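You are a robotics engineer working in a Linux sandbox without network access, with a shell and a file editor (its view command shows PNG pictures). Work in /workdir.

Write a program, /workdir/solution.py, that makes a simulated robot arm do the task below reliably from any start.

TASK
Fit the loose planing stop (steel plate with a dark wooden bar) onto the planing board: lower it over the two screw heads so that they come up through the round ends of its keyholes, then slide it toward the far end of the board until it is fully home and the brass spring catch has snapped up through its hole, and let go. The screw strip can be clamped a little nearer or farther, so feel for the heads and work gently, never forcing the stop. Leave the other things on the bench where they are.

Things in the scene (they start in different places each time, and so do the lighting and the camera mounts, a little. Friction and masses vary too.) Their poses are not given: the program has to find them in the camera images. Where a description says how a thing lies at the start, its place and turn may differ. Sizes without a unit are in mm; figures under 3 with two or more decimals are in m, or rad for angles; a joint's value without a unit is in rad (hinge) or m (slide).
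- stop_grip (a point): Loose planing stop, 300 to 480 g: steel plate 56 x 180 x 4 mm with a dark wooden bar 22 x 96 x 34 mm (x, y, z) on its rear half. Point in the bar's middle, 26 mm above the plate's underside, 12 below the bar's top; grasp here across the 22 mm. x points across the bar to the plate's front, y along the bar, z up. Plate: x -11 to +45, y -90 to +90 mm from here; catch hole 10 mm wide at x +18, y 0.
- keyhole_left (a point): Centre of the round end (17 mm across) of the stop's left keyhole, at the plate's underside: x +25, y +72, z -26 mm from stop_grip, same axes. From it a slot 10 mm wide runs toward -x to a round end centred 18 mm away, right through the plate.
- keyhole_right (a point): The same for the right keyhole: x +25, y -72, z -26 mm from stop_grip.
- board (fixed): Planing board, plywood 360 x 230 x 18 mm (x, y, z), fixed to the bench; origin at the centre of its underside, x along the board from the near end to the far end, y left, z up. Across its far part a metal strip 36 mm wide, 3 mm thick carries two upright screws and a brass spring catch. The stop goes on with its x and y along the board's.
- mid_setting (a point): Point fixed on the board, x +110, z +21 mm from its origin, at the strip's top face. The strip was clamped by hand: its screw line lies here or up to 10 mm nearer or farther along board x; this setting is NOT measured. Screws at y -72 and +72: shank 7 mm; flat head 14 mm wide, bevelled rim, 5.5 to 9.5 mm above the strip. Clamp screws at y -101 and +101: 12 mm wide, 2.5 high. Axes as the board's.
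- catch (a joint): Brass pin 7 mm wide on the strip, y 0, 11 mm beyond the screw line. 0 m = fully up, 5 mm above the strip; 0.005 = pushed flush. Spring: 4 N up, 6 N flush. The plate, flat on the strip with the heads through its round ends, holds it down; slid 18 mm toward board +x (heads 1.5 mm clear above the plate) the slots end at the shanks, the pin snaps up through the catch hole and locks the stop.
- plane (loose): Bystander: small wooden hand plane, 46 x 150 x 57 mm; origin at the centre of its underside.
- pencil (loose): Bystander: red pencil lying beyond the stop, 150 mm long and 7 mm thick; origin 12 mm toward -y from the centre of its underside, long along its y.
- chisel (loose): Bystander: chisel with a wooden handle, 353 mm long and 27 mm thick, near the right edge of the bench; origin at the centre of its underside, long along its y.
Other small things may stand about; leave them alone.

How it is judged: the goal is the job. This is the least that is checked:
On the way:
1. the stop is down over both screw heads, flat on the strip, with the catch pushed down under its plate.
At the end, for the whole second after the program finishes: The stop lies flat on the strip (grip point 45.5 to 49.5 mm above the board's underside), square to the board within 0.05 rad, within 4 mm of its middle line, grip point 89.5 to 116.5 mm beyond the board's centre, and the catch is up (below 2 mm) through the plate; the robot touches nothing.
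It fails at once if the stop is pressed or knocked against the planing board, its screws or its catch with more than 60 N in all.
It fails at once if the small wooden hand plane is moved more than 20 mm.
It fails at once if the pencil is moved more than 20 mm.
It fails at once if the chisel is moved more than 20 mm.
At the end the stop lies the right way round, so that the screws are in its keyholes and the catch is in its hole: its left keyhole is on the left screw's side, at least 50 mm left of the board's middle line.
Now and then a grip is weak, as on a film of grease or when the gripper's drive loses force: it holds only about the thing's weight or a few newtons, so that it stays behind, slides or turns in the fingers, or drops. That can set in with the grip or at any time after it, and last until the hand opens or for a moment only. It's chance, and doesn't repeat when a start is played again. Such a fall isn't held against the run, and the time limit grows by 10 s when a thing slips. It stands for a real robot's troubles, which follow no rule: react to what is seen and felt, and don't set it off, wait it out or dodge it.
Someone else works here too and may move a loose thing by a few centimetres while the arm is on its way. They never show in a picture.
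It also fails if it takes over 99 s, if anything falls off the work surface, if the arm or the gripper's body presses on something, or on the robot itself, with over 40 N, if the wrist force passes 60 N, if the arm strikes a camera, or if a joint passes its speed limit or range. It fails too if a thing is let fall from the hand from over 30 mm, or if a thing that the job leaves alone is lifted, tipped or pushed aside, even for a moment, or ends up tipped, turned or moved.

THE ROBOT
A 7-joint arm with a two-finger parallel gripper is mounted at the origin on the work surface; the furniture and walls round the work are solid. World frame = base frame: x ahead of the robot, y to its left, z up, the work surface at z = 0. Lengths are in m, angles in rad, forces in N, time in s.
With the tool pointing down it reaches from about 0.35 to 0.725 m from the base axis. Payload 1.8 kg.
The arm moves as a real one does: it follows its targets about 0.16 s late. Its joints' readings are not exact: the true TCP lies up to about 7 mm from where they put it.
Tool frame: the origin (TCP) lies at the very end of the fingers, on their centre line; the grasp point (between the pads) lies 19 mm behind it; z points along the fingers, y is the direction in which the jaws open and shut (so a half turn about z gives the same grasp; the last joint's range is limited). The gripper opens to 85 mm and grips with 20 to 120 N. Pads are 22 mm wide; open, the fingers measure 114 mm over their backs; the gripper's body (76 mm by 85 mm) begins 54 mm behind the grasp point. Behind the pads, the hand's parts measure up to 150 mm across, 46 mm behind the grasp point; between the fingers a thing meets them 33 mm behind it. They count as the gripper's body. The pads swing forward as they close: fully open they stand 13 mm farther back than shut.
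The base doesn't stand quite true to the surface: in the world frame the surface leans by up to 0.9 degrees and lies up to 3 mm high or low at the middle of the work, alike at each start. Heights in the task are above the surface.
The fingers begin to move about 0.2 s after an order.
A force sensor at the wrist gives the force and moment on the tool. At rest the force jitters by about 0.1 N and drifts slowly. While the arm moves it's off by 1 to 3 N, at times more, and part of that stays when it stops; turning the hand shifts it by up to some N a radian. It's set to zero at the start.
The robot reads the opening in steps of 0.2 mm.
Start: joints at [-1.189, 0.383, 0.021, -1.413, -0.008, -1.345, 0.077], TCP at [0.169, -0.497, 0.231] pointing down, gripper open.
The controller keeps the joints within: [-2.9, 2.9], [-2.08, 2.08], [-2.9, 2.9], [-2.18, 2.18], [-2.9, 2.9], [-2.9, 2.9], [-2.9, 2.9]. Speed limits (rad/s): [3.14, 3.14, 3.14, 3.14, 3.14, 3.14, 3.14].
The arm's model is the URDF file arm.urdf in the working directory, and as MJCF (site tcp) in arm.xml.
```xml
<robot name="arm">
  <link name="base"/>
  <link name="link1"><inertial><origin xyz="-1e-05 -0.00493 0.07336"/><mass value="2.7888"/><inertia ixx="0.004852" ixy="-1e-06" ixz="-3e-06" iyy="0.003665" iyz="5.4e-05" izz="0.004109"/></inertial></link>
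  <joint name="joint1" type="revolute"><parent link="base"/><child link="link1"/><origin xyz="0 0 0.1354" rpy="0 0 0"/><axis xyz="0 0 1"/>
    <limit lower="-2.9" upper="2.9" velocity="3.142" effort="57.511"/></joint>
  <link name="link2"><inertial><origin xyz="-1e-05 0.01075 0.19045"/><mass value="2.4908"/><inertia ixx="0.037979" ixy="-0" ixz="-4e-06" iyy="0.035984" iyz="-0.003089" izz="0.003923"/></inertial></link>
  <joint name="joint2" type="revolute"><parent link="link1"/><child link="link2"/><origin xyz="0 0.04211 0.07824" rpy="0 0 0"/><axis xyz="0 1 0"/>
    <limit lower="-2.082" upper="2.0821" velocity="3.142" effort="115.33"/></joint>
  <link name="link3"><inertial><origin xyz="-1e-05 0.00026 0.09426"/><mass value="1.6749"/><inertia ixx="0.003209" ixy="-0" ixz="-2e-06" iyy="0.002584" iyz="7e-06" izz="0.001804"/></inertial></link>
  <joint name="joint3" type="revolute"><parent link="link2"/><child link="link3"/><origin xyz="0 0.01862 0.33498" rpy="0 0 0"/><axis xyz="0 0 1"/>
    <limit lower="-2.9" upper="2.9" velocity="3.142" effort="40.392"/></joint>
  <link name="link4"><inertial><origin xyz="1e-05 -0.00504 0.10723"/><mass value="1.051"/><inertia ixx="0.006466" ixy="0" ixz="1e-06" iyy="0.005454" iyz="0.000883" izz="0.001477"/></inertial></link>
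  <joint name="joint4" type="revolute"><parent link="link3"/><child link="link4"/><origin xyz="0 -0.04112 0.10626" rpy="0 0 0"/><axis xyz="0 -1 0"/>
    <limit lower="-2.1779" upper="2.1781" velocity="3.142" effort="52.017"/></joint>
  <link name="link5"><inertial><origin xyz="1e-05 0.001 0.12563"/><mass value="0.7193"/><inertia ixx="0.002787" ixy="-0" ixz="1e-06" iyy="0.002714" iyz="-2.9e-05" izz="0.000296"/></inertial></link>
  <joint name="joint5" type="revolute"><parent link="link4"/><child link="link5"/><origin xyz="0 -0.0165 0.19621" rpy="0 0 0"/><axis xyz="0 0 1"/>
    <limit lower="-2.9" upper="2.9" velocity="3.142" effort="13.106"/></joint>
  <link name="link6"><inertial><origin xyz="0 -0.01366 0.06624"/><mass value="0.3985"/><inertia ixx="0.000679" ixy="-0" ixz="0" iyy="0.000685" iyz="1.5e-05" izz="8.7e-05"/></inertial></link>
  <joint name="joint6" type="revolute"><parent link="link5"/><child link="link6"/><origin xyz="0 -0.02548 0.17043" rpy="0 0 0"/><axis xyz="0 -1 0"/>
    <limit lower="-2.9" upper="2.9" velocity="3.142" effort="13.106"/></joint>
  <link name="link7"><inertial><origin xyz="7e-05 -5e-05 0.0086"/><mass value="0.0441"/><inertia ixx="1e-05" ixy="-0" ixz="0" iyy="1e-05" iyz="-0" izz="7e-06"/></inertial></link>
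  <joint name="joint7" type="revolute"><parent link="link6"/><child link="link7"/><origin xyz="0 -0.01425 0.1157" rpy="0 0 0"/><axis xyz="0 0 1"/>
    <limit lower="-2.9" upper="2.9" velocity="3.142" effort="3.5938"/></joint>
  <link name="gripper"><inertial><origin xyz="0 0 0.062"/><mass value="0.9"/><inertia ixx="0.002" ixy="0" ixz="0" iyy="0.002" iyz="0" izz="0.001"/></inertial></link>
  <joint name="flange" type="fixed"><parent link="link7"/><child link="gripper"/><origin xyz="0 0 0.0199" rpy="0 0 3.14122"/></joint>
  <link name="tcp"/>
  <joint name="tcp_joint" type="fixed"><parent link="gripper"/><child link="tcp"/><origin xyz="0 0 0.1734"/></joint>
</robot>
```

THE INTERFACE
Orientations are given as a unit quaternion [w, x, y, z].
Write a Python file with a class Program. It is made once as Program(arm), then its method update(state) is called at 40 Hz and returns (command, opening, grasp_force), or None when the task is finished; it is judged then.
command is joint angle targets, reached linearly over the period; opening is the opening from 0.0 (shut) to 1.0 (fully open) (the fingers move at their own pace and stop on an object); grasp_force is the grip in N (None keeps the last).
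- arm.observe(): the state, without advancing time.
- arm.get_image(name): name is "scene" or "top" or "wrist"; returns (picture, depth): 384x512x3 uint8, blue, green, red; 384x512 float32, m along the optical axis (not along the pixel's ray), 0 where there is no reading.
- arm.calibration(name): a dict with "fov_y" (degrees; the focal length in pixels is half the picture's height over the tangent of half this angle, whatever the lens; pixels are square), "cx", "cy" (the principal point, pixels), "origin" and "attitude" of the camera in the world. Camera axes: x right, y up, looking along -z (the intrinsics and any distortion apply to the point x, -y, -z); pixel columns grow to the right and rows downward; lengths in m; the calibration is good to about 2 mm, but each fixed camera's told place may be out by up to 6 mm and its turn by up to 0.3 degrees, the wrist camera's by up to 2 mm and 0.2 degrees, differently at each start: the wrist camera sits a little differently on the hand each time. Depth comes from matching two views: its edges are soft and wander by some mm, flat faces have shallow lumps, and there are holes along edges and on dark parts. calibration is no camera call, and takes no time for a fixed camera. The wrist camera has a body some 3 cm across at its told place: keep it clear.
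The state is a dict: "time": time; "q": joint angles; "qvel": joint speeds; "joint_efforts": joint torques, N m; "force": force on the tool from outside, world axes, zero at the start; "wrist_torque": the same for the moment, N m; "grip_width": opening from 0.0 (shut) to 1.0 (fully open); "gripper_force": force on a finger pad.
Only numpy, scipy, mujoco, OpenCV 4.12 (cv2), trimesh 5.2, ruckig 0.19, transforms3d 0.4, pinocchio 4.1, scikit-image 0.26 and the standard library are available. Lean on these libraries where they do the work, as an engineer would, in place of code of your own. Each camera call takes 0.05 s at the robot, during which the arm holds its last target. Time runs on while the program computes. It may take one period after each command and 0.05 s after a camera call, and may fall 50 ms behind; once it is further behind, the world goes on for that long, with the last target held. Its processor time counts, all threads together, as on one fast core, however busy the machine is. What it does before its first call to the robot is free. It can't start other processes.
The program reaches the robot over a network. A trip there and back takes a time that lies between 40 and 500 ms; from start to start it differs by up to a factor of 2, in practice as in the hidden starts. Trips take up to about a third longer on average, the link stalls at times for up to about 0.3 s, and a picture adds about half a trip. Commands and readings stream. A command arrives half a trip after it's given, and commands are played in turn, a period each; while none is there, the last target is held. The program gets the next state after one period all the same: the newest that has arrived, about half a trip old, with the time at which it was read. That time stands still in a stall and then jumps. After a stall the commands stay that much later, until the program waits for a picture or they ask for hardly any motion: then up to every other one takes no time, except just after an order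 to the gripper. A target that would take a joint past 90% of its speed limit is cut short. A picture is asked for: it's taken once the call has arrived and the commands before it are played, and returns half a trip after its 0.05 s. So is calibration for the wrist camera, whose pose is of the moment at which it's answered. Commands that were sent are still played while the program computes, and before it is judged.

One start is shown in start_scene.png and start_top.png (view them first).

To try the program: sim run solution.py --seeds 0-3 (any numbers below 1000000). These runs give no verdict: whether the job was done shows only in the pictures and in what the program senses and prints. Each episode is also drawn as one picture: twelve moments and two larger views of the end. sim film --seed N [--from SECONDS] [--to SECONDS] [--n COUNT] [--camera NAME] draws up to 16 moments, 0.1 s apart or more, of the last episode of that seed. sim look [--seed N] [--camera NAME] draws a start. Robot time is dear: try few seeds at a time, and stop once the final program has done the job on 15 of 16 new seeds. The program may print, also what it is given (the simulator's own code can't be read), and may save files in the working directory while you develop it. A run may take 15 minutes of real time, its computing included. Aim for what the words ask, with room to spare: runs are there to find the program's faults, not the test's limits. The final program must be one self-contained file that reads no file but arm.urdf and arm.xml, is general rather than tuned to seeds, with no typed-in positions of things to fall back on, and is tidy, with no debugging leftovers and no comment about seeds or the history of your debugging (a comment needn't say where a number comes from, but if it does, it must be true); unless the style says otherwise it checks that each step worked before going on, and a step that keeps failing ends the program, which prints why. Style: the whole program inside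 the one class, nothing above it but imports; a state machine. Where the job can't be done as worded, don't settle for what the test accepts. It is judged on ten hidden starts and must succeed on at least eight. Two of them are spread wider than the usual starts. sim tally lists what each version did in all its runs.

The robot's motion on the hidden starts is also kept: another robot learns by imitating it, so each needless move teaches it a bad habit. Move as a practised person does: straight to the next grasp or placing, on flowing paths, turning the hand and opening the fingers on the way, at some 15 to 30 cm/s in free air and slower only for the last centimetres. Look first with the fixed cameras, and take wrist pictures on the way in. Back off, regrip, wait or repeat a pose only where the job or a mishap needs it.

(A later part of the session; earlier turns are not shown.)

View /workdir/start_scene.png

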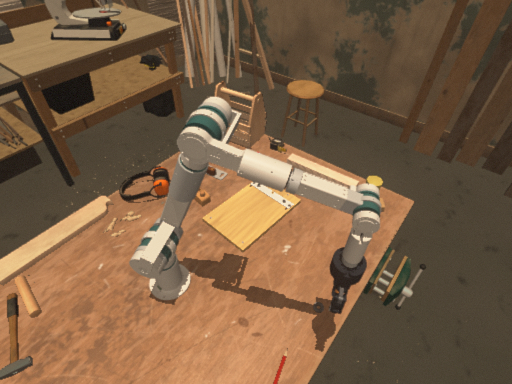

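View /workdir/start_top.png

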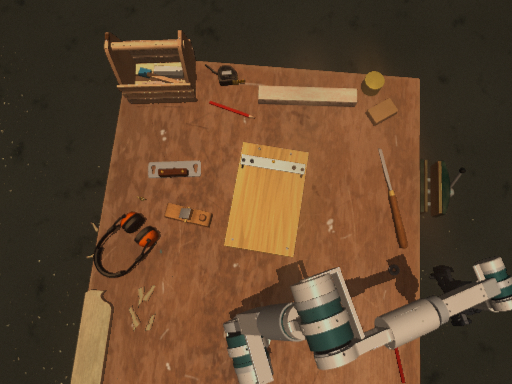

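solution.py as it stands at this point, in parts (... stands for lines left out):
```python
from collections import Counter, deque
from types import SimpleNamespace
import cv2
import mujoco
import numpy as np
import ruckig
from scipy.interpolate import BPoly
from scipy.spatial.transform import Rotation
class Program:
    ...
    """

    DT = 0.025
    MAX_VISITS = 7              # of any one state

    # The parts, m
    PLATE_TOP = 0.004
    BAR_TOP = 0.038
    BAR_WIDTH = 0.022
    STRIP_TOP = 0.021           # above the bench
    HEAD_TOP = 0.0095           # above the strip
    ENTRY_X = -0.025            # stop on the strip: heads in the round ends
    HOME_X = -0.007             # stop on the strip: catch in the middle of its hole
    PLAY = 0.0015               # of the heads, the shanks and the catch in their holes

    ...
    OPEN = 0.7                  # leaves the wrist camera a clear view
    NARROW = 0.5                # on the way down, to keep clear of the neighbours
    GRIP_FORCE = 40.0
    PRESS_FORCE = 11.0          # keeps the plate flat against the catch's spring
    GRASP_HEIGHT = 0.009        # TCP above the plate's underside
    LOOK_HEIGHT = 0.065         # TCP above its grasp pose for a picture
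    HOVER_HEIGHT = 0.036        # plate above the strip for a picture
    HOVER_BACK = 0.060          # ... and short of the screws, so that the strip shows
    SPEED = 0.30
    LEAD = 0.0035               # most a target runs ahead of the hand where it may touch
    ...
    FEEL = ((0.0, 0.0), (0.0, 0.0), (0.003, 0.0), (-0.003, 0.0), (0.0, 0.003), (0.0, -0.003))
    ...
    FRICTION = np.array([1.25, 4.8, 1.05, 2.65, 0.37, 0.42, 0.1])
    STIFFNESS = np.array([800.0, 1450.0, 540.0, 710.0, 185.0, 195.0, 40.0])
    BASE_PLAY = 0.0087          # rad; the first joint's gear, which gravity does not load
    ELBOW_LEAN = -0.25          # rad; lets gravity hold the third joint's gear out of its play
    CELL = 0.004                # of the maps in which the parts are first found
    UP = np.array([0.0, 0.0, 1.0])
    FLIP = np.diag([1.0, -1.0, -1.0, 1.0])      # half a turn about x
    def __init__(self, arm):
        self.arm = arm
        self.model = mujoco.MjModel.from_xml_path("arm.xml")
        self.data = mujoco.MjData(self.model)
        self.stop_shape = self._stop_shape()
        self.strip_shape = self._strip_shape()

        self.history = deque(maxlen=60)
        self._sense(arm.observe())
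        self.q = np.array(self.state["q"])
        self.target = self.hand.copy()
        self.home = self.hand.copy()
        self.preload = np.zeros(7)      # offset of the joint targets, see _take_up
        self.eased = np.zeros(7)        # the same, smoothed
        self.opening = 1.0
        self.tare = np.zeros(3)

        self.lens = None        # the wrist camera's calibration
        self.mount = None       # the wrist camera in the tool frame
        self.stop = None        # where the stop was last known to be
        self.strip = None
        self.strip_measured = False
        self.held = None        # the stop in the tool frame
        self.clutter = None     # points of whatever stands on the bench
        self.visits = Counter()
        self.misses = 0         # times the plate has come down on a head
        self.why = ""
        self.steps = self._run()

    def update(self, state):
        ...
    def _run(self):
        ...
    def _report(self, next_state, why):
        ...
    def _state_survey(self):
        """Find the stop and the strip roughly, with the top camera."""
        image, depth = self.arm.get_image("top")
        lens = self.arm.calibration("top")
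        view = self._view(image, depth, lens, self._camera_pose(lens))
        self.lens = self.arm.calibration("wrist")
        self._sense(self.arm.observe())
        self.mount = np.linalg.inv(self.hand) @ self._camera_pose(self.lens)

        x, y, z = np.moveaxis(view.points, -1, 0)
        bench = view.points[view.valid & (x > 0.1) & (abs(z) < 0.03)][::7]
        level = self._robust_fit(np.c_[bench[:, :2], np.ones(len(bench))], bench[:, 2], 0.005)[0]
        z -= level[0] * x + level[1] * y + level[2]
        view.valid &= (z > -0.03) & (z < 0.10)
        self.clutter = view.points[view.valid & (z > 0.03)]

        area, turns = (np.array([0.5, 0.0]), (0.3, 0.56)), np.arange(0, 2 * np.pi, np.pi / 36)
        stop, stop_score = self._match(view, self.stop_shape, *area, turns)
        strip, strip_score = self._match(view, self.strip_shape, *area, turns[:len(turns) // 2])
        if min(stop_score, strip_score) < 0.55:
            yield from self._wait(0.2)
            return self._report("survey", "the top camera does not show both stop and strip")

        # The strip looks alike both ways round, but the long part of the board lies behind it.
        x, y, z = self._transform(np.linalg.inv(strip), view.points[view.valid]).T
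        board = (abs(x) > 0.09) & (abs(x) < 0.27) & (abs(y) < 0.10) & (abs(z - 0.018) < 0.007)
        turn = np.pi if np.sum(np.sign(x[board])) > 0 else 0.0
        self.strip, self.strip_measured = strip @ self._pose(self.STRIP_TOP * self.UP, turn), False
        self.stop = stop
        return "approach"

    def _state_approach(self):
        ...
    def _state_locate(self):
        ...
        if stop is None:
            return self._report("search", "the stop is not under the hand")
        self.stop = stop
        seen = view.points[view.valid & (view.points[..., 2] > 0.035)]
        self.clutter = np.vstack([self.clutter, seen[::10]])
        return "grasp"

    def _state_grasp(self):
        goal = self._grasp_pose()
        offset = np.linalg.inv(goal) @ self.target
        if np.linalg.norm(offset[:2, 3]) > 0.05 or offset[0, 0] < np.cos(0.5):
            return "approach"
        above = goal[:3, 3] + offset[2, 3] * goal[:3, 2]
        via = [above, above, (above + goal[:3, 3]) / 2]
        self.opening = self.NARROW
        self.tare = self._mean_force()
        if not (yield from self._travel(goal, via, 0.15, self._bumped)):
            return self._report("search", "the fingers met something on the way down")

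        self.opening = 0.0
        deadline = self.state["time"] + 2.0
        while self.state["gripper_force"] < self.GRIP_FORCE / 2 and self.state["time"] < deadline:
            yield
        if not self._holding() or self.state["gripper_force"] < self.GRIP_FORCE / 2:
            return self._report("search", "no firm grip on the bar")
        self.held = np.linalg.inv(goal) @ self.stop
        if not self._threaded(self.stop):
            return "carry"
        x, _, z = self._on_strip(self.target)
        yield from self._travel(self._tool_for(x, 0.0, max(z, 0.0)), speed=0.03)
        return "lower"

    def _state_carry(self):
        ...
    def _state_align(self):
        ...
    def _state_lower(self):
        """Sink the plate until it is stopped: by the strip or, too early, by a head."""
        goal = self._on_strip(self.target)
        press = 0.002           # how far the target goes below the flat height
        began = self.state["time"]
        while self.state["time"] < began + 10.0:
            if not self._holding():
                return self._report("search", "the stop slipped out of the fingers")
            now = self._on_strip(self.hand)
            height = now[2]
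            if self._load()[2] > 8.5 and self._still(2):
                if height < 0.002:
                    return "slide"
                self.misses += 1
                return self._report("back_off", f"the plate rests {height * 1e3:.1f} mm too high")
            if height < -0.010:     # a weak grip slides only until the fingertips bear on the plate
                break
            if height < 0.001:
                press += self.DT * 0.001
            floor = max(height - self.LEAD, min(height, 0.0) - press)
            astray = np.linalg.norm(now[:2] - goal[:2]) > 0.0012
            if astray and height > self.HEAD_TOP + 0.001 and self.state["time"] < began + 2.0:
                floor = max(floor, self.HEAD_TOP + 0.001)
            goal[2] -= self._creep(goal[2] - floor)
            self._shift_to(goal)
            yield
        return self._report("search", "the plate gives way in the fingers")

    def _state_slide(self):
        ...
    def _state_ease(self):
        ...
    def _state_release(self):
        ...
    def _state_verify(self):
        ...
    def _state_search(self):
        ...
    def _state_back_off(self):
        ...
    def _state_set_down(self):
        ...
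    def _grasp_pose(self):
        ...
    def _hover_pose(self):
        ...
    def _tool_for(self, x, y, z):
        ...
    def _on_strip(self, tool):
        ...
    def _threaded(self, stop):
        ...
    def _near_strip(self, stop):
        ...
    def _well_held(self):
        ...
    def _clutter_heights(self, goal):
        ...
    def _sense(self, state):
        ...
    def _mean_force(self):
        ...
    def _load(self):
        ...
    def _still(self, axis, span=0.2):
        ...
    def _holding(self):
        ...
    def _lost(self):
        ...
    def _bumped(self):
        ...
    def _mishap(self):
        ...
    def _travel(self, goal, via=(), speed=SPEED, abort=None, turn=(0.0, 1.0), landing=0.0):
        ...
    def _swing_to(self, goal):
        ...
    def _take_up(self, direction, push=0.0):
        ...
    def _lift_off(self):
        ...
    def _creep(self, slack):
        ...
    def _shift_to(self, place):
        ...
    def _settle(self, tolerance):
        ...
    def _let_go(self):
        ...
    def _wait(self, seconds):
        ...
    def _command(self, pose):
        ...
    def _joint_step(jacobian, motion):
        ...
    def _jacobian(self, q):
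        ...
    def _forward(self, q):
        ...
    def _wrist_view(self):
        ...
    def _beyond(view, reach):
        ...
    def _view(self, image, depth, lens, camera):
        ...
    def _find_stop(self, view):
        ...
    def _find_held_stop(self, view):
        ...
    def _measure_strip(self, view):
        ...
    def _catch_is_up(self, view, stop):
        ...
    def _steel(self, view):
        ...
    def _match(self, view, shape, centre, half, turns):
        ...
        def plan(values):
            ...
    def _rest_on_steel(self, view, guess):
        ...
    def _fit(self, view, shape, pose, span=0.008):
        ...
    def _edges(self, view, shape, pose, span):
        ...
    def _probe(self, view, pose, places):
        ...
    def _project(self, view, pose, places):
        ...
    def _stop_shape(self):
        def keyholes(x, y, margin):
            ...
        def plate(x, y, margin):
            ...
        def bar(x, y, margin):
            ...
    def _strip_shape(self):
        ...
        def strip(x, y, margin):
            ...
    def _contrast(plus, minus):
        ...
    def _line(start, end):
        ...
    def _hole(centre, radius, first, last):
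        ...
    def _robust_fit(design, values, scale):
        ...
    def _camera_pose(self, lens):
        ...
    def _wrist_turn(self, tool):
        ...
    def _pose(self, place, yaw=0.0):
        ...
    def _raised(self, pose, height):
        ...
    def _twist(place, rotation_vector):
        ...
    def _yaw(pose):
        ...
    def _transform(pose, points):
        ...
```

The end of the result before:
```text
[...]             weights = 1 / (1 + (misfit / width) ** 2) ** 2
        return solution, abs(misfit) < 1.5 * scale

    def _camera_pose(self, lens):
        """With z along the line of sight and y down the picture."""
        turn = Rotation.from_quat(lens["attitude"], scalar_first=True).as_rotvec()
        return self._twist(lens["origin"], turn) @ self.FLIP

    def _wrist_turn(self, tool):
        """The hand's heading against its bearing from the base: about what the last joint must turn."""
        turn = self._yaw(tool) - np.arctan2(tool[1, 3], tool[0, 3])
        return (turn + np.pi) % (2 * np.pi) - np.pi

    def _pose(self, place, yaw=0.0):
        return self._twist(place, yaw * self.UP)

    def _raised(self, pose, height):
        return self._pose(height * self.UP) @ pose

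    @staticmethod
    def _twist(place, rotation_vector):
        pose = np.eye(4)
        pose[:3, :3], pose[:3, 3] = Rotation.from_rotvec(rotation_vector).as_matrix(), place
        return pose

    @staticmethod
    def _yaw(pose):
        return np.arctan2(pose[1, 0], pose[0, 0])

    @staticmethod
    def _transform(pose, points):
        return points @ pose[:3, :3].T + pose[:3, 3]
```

```bash
cd /workdir; python - <<'E'
exec(open('ed.py').read())
rep("    BAR_TOP = 0.038\n","")
rep("if min(stop_score, strip_score) < 0.55:","if stop_score < 0.45 or strip_score < 0.55:")
rep('''    def _state_grasp(self):
''','''    def _state_grasp(self):
        """Come down over the bar and close on it; a stop already on its screws is only set square."""
''')
rep('''        self._sense(arm.observe())
        self.q =''','''        self.state = self.hand = None   # the newest readings, and the tool pose they give
        self._sense(arm.observe())
        self.q =''')
rep('''            astray = np''','''            # The joints may still be hunting in their play: stay above the heads until they are true.
            astray = np''')
save()
E
sed -n 318,600p solution.py; sim run solution.py --seeds 100-107
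```

```text

    def _state_verify(self):
        """See that the stop lies home and that the catch stands in its hole."""
        yield from self._settle(0.003)
        view = self._wrist_view()
        stop = self._fit(view, self.stop_shape, self.stop)
        if stop is None:
            stop = self._find_stop(view)
        if stop is None:
            return self._report("search", "the stop is not where it was let go")
        self.stop = stop
        if self._threaded(stop) and self._catch_is_up(view, stop):
            return self._report("done", "the stop is home and the catch is up")
        return self._report("grasp", "the stop is not locked")

    def _state_search(self):
        """Open the hand and look down from higher up on the place where the stop was lost."""
        if self._holding():
            yield from self._let_go()
        self.opening = self.OPEN
        radius = np.linalg.norm(self.stop[:2, 3])
        for height, reach in ((0.13, 0.72), (0.22, 0.66)):
            place = self.stop[:2, 3] * np.clip(radius, 0.38, reach) / radius
            goal = self._pose(np.r_[place, height], self._yaw(self.target)) @ self.FLIP
            yield from self._travel(goal, [np.r_[self.target[:2, 3], height]])
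            yield from self._settle(0.003)
            stop = self._find_stop(self._wrist_view())
            if stop is not None:
                self.stop = stop
                return "grasp"
        yield from self._swing_to(self.home)
        yield from self._settle(0.001)
        return self._report("survey", "the wrist camera does not show the stop")

    def _state_back_off(self):
        """Take the stop back to where it and the strip can be measured afresh."""
        if not self._holding() or not (yield from self._lift_off()):
            return self._report("search", "the stop did not come up with the hand")
        goal = self._hover_pose()
        corner = np.r_[self.target[:2, 3], max(goal[2, 3], self.target[2, 3]) + 0.01]
        yield from self._travel(goal, [corner, corner], 0.15, self._lost)
        return "align"

    def _state_set_down(self):
        """Lay a badly held stop on the board, short of the strip, to take it afresh."""
        goal = self._on_strip(self.target)
        self.tare = self._mean_force()
        while self._holding() and self._load()[2] < 12.0:
            height = self._on_strip(self.hand)[2]
            if height < -0.03:
                return self._report("failed", "no board felt under the stop")
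            goal[2] -= self._creep(goal[2] - height + 1.5 * self.LEAD)
            self._shift_to(goal)
            yield
        return "search"

    # ------------------------------------------------------------------ poses for the job

    def _grasp_pose(self):
        """Of the two grasps across the bar, the one that suits the wrist here and at the board."""
        options = []
        for side in (1.0, -1.0):
            grip = self._pose([0, 0, self.GRASP_HEIGHT], side * np.pi / 2) @ self.FLIP
            here, there = self._wrist_turn(self.stop @ grip), self._wrist_turn(self.strip @ grip)
            excess = max(abs(here) - 2.5, 0.0) + max(abs(there) - 2.5, 0.0)
            cost = abs(here - self._wrist_turn(self.target)) + abs(there - here) + 100 * excess
            options.append((cost, self.stop @ grip))
        return min(options, key=lambda option: option[0])[1]

    def _hover_pose(self):
        """Short of the screws and a little to the camera's side, to see the strip's end."""
        side = np.sign((np.linalg.inv(self.held) @ self.mount)[1, 3])
        return self._tool_for(self.ENTRY_X - self.HOVER_BACK, 0.006 * side, self.HOVER_HEIGHT)

    def _tool_for(self, x, y, z):
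        """The tool pose that holds the stop square to the strip at this place in its frame."""
        return self.strip @ self._pose([x, y, z]) @ np.linalg.inv(self.held)

    def _on_strip(self, tool):
        """Where a tool pose puts the held stop, in the strip's frame."""
        return (np.linalg.inv(self.strip) @ tool @ self.held)[:3, 3]

    def _threaded(self, stop):
        """Whether both screws stand in the keyholes."""
        pose = np.linalg.inv(self.strip) @ stop
        x, y, z = pose[:3, 3]
        return (self.strip_measured and self.ENTRY_X - 0.005 < x < self.HOME_X + 0.005
                and abs(y) + 0.072 * abs(self._yaw(pose)) < 0.006
                and z + 0.072 * abs(pose[2, 1]) < 0.007)

    def _near_strip(self, stop):
        x, y, _ = (np.linalg.inv(self.strip) @ stop)[:3, 3]
        return abs(x) < 0.07 and abs(y) < 0.17

    def _well_held(self):
        """Whether the pads still have a good hold near the middle of the bar."""
        tool = np.linalg.inv(self.held)
        return (abs(tool[1, 3]) < 0.015 and tool[2, 3] < self.GRASP_HEIGHT + 0.010
                and -tool[2, 2] > np.cos(0.12))

    def _clutter_heights(self, goal):
        """Top of the highest thing under the stop at twelve places on its way to `goal`."""
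        x, y, _ = self._transform(np.linalg.inv(self.stop), self.clutter).T
        others = self.clutter[(abs(x) > 0.03) | (abs(y) > 0.07)]
        turn = self._yaw(np.linalg.inv(self.stop) @ goal)
        heights = []
        for share in np.linspace(0, 1, 12):
            place = (1 - share) * self.stop[:3, 3] + share * goal[:3, 3]
            pose = self._pose(place, self._yaw(self.stop) + share * turn)
            x, y, _ = self._transform(np.linalg.inv(pose), others).T
            under = np.sort(others[(abs(x - 0.017) < 0.06) & (abs(y) < 0.12), 2])
            heights.append(under[-5] if len(under) > 10 else 0.0)
        return np.array(heights)

    # ------------------------------------------------------------------ touch

    def _sense(self, state):
        self.state = state
        self.hand = self._forward(state["q"])
        if not self.history or state["time"] > self.history[-1][0]:
            self.history.append((state["time"], self.hand[:3, 3], np.array(state["force"])))

    def _mean_force(self):
        return np.mean([force for _, _, force in list(self.history)[-4:]], axis=0)

    def _load(self):
        """The force on the hand since it was last tared, in the strip's axes."""
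        return self.strip[:3, :3].T @ (self._mean_force() - self.tare)

    def _still(self, axis, span=0.2):
        """Whether the hand has stood still along one of the strip's axes."""
        time, place, _ = self.history[-1]
        earlier = [then for at, then, _ in self.history if at <= time - span]
        return bool(earlier) and abs((place - earlier[-1]) @ self.strip[:3, axis]) < 0.0003

    def _holding(self):
        return abs(self.state["grip_width"] * 0.085 - self.BAR_WIDTH) < 0.005

    def _lost(self):
        """Whether the fingers are empty; keeps track of the stop as long as they are not."""
        if self._holding():
            self.stop = self.hand @ self.held
        return not self._holding()

    def _bumped(self):
        return np.linalg.norm(self._load()) > 18.0

    def _mishap(self):
        return self._lost() or self._bumped()

    # ------------------------------------------------------------------ motion

    def _travel(self, goal, via=(), speed=SPEED, abort=None, turn=(0.0, 1.0), landing=0.0):
        """Move along a Bezier curve, turning the hand over the share `turn` of its length.

        Slows down `landing` before its end. Brakes and returns False if abort() comes true.
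        """
        start = self.target.copy()
        controls = np.array([start[:3, 3], *via, goal[:3, 3]])
        curve = BPoly(controls[:, None, :], [0, 1])
        knots = np.linspace(0, 1, 400)
        arc = np.r_[0, np.cumsum(np.linalg.norm(np.diff(curve(knots), axis=0), axis=1) + 1e-9)]

        # The turn about the vertical goes the way that the last joint's range allows.
        spin = (self._wrist_turn(goal) - self._wrist_turn(start)
                + np.arctan2(goal[1, 3], goal[0, 3]) - np.arctan2(start[1, 3], start[0, 3]))
        spun = Rotation.from_rotvec(spin * self.UP).as_matrix() @ start[:3, :3]
        lean = Rotation.from_matrix(spun.T @ goal[:3, :3]).as_rotvec()
        length = max(arc[-1], 0.25 * (abs(spin) + np.linalg.norm(lean)))

        timer, plan, step = ruckig.Ruckig(1, self.DT), ruckig.InputParameter(1), ruckig.OutputParameter(1)
        plan.current_position, plan.target_position = [0.0], [length]
        plan.max_velocity, plan.max_acceleration, plan.max_jerk = [speed], [0.7], [4.0]
        aborted, result = False, ruckig.Result.Working
        while result == ruckig.Result.Working:
            if abort and not aborted and abort():
                aborted = True
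                plan.control_interface = ruckig.ControlInterface.Velocity
                plan.max_acceleration, plan.max_jerk = [1.5], [15.0]
            if length - plan.current_position[0] < landing:
                plan.max_velocity = [0.04]
            self.preload *= 0.92
            result = timer.update(plan, step)
            step.pass_to_input(plan)
            share = np.clip(step.new_position[0] / length, 0, 1)
            turned = np.clip((share - turn[0]) / (turn[1] - turn[0]), 0, 1)
            turned = turned * turned * (3 - 2 * turned)
            pose = np.eye(4)
            pose[:3, :3] = (Rotation.from_rotvec(turned * spin * self.UP).as_matrix() @ start[:3, :3]
                            @ Rotation.from_rotvec(turned * lean).as_matrix())
            pose[:3, 3] = curve(np.interp(share * arc[-1], arc, knots))
            self._command(pose)
            yield
        return not aborted

    def _swing_to(self, goal):
        """Cross the bench in an arc, high over the things and wide of the base."""
        start, end = self.target[:3, 3], goal[:3, 3]
        via = []
        if np.linalg.norm(end - start) > 0.2:
            middle = (start + end) / 2
            middle[:2] *= max(1.0, 0.56 / np.linalg.norm(middle[:2]))
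            middle[2] = max(start[2], end[2] + 0.08)
            via = [middle, end + 0.09 * self.UP]
        yield from self._travel(goal, via)

    def _take_up(self, direction, push=0.0):
        """Preload the joints to move off from a contact along `direction`, pushing with `push` N.

        A joint that reverses in contact sticks until its target is some mm ahead, and the
        other joints meanwhile take the hand astray.
        """
        q = self.state["q"]
        jacobian = self._jacobian(q)
        mujoco.mj_forward(self.model, self.data)
        force = self._mean_force() - self.tare * [1, 1, 0]
        rubbing = self.state["joint_efforts"] - self.data.qfrc_bias + jacobian[:3].T @ force
        rates = self._joint_step(jacobian, np.r_[direction, 0, 0, 0])
        torque = (self.FRICTION * np.tanh(rates / 0.1) - np.clip(rubbing, -self.FRICTION, self.FRICTION)
                  + push * jacobian[:3].T @ direction)
        self.preload += 0.9 * torque / self.STIFFNESS
        # Until the first joint's play is taken up, the hand can only push straight out from the base.
        side = np.tanh(jacobian[:3, 0] @ direction / 0.15)
        engaged = np.clip(np.sign(side) * rubbing[0] / self.FRICTION[0], -1, 1)
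        self.preload[0] += self.BASE_PLAY * side * (0.7 - 0.3 * engaged)

    def _lift_off(self):
        """Raise the stop clear of the heads, slowly, as it may be caught under one."""
        self._take_up(self.UP)
        goal, now = self._on_strip(self.target), self._on_strip(self.hand)
        clear = max(now[2] + 0.003, self.HEAD_TOP + 0.002)
        deadline = self.state["time"] + 5.0
        while now[2] < clear:
            if self._lost() or self._load()[2] < -18.0 or self.state["time"] > deadline:
                return False
            goal[2] += self._creep(now[2] + self.LEAD - goal[2])
            self._shift_to(goal)
            yield
            now = self._on_strip(self.hand)
        return True

    def _creep(self, slack):
        """One period's advance toward a limit `slack` ahead.

        The readings come too late to stop on a force, so near contact the target is kept
        within a few mm of the measured hand; the arm's give then bounds the force.
        """
        return self.DT * np.clip(8.0 * slack, 0.0, 0.014)

    def _shift_to(self, place):
        """Move the target, unturned, to hold the stop at this place in the strip's frame."""
        pose = self.target.copy()
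        pose[:3, 3] += self.strip[:3, :3] @ (place - self._on_strip(pose))
        self._command(pose)

    def _settle(self, tolerance):
        yield from self._wait(0.25)
        deadline = self.state["time"] + 1.5
        while (np.linalg.norm(self.hand[:3, 3] - self.target[:3, 3]) > tolerance
               and self.state["time"] < deadline):
            yield

    def _let_go(self):
        """Take the load off the stop while the fingers start to open, and wait until they have."""
        self.opening = self.OPEN
        self.preload = np.zeros(7)
        yield from self._travel(self.hand.copy())
        deadline = self.state["time"] + 2.0
        while self._holding() and self.state["time"] < deadline:
            yield

    def _wait(self, seconds):
        for _ in range(round(seconds / self.DT)):
            yield

    def _command(self, pose):
        """Inverse kinematics from the last joint target; the elbow leans over as the hand travels."""
        q = self.q.copy()
        q[2] += (self.ELBOW_LEAN - q[2]) * 4.0 * np.linalg.norm(pose[:3, 3] - self.target[:3, 3])
        for _ in range(3):
            now = self._forward(q)
            error = np.r_[pose[:3, 3] - now[:3, 3],
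                          Rotation.from_matrix(pose[:3, :3] @ now[:3, :3].T).as_rotvec()]
seed 100: ran (17.67 s, 0.16 s of it while the program computed)
  peaks (forces smoothed over 0.04 s; joint_speed as a share of its limit): {'wrist_N': 17.52, 'joint_speed': 0.24}
  printed:
    16.3 s: the stop is home and the catch is up -> done
seed 101: ran (20.78 s, 0.14 s of it while the program computed)
  peaks (forces smoothed over 0.04 s; joint_speed as a share of its limit): {'wrist_N': 15.48, 'joint_speed': 0.25}
  printed:
    19.4 s: the stop is home and the catch is up -> done
seed 102: ran (17.97 s, 0.1 s of it while the program computed)
  peaks (forces smoothed over 0.04 s; joint_speed as a share of its limit): {'wrist_N': 17.19, 'joint_speed': 0.3}; upsets: ['stop was moved 26 mm at 3.2 s']
  printed:
    16.6 s: the stop is home and the catch is up -> done
seed 103: ran (17.38 s, 0.24 s of it while the program computed)
  peaks (forces smoothed over 0.04 s; joint_speed as a share of its limit): {'wrist_N': 16.6, 'joint_speed': 0.36}; upsets: ['stop was moved 18 mm at 2.9 s']
  printed:
    16.0 s: the stop is home and the catch is up -> done
seed 104: ran (19.8 s, 0.15 s of it while the program computed)
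  peaks (forces smoothed over 0.04 s; joint_speed as a share of its limit): {'wrist_N': 17.02, 'joint_speed': 0.27}
  printed:
    18.4 s: the stop is home and the catch is up -> done
seed 105: ran (19.78 s, 0.14 s of it while the program computed)
  peaks (forces smoothed over 0.04 s; joint_speed as a share of its limit): {'wrist_N': 16.21, 'joint_speed': 0.25}; upsets: ['stop was moved 29 mm at 3.7 s']
  printed:
    18.4 s: the stop is home and the catch is up -> done
seed 106: ran (17.62 s, 0.17 s of it while the program computed)
  peaks (forces smoothed over 0.04 s; joint_speed as a share of its limit): {'wrist_N': 17.14, 'joint_speed': 0.33}
  printed:
    16.2 s: the stop is home and the catch is up -> done
seed 107: ran (17.87 s, 0.23 s of it while the program computed)
  peaks (forces smoothed over 0.04 s; joint_speed as a share of its limit): {'wrist_N': 17.84, 'joint_speed': 0.32}
  printed:
    16.5 s: the stop is home and the catch is up -> done
seed 100 drawn, picture: /workdir/pics/film_35_100.png
seed 101 drawn, picture: /workdir/pics/film_35_101.png
seed 102 drawn, picture: /workdir/pics/film_35_102.png
seed 103 drawn, picture: /workdir/pics/film_35_103.png
seed 104 drawn, picture: /workdir/pics/film_35_104.png
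seed 105 drawn, picture: /workdir/pics/film_35_105.png
seed 106 drawn, picture: /workdir/pics/film_35_106.png
seed 107 drawn, picture: /workdir/pics/film_35_107.png
8 run
```

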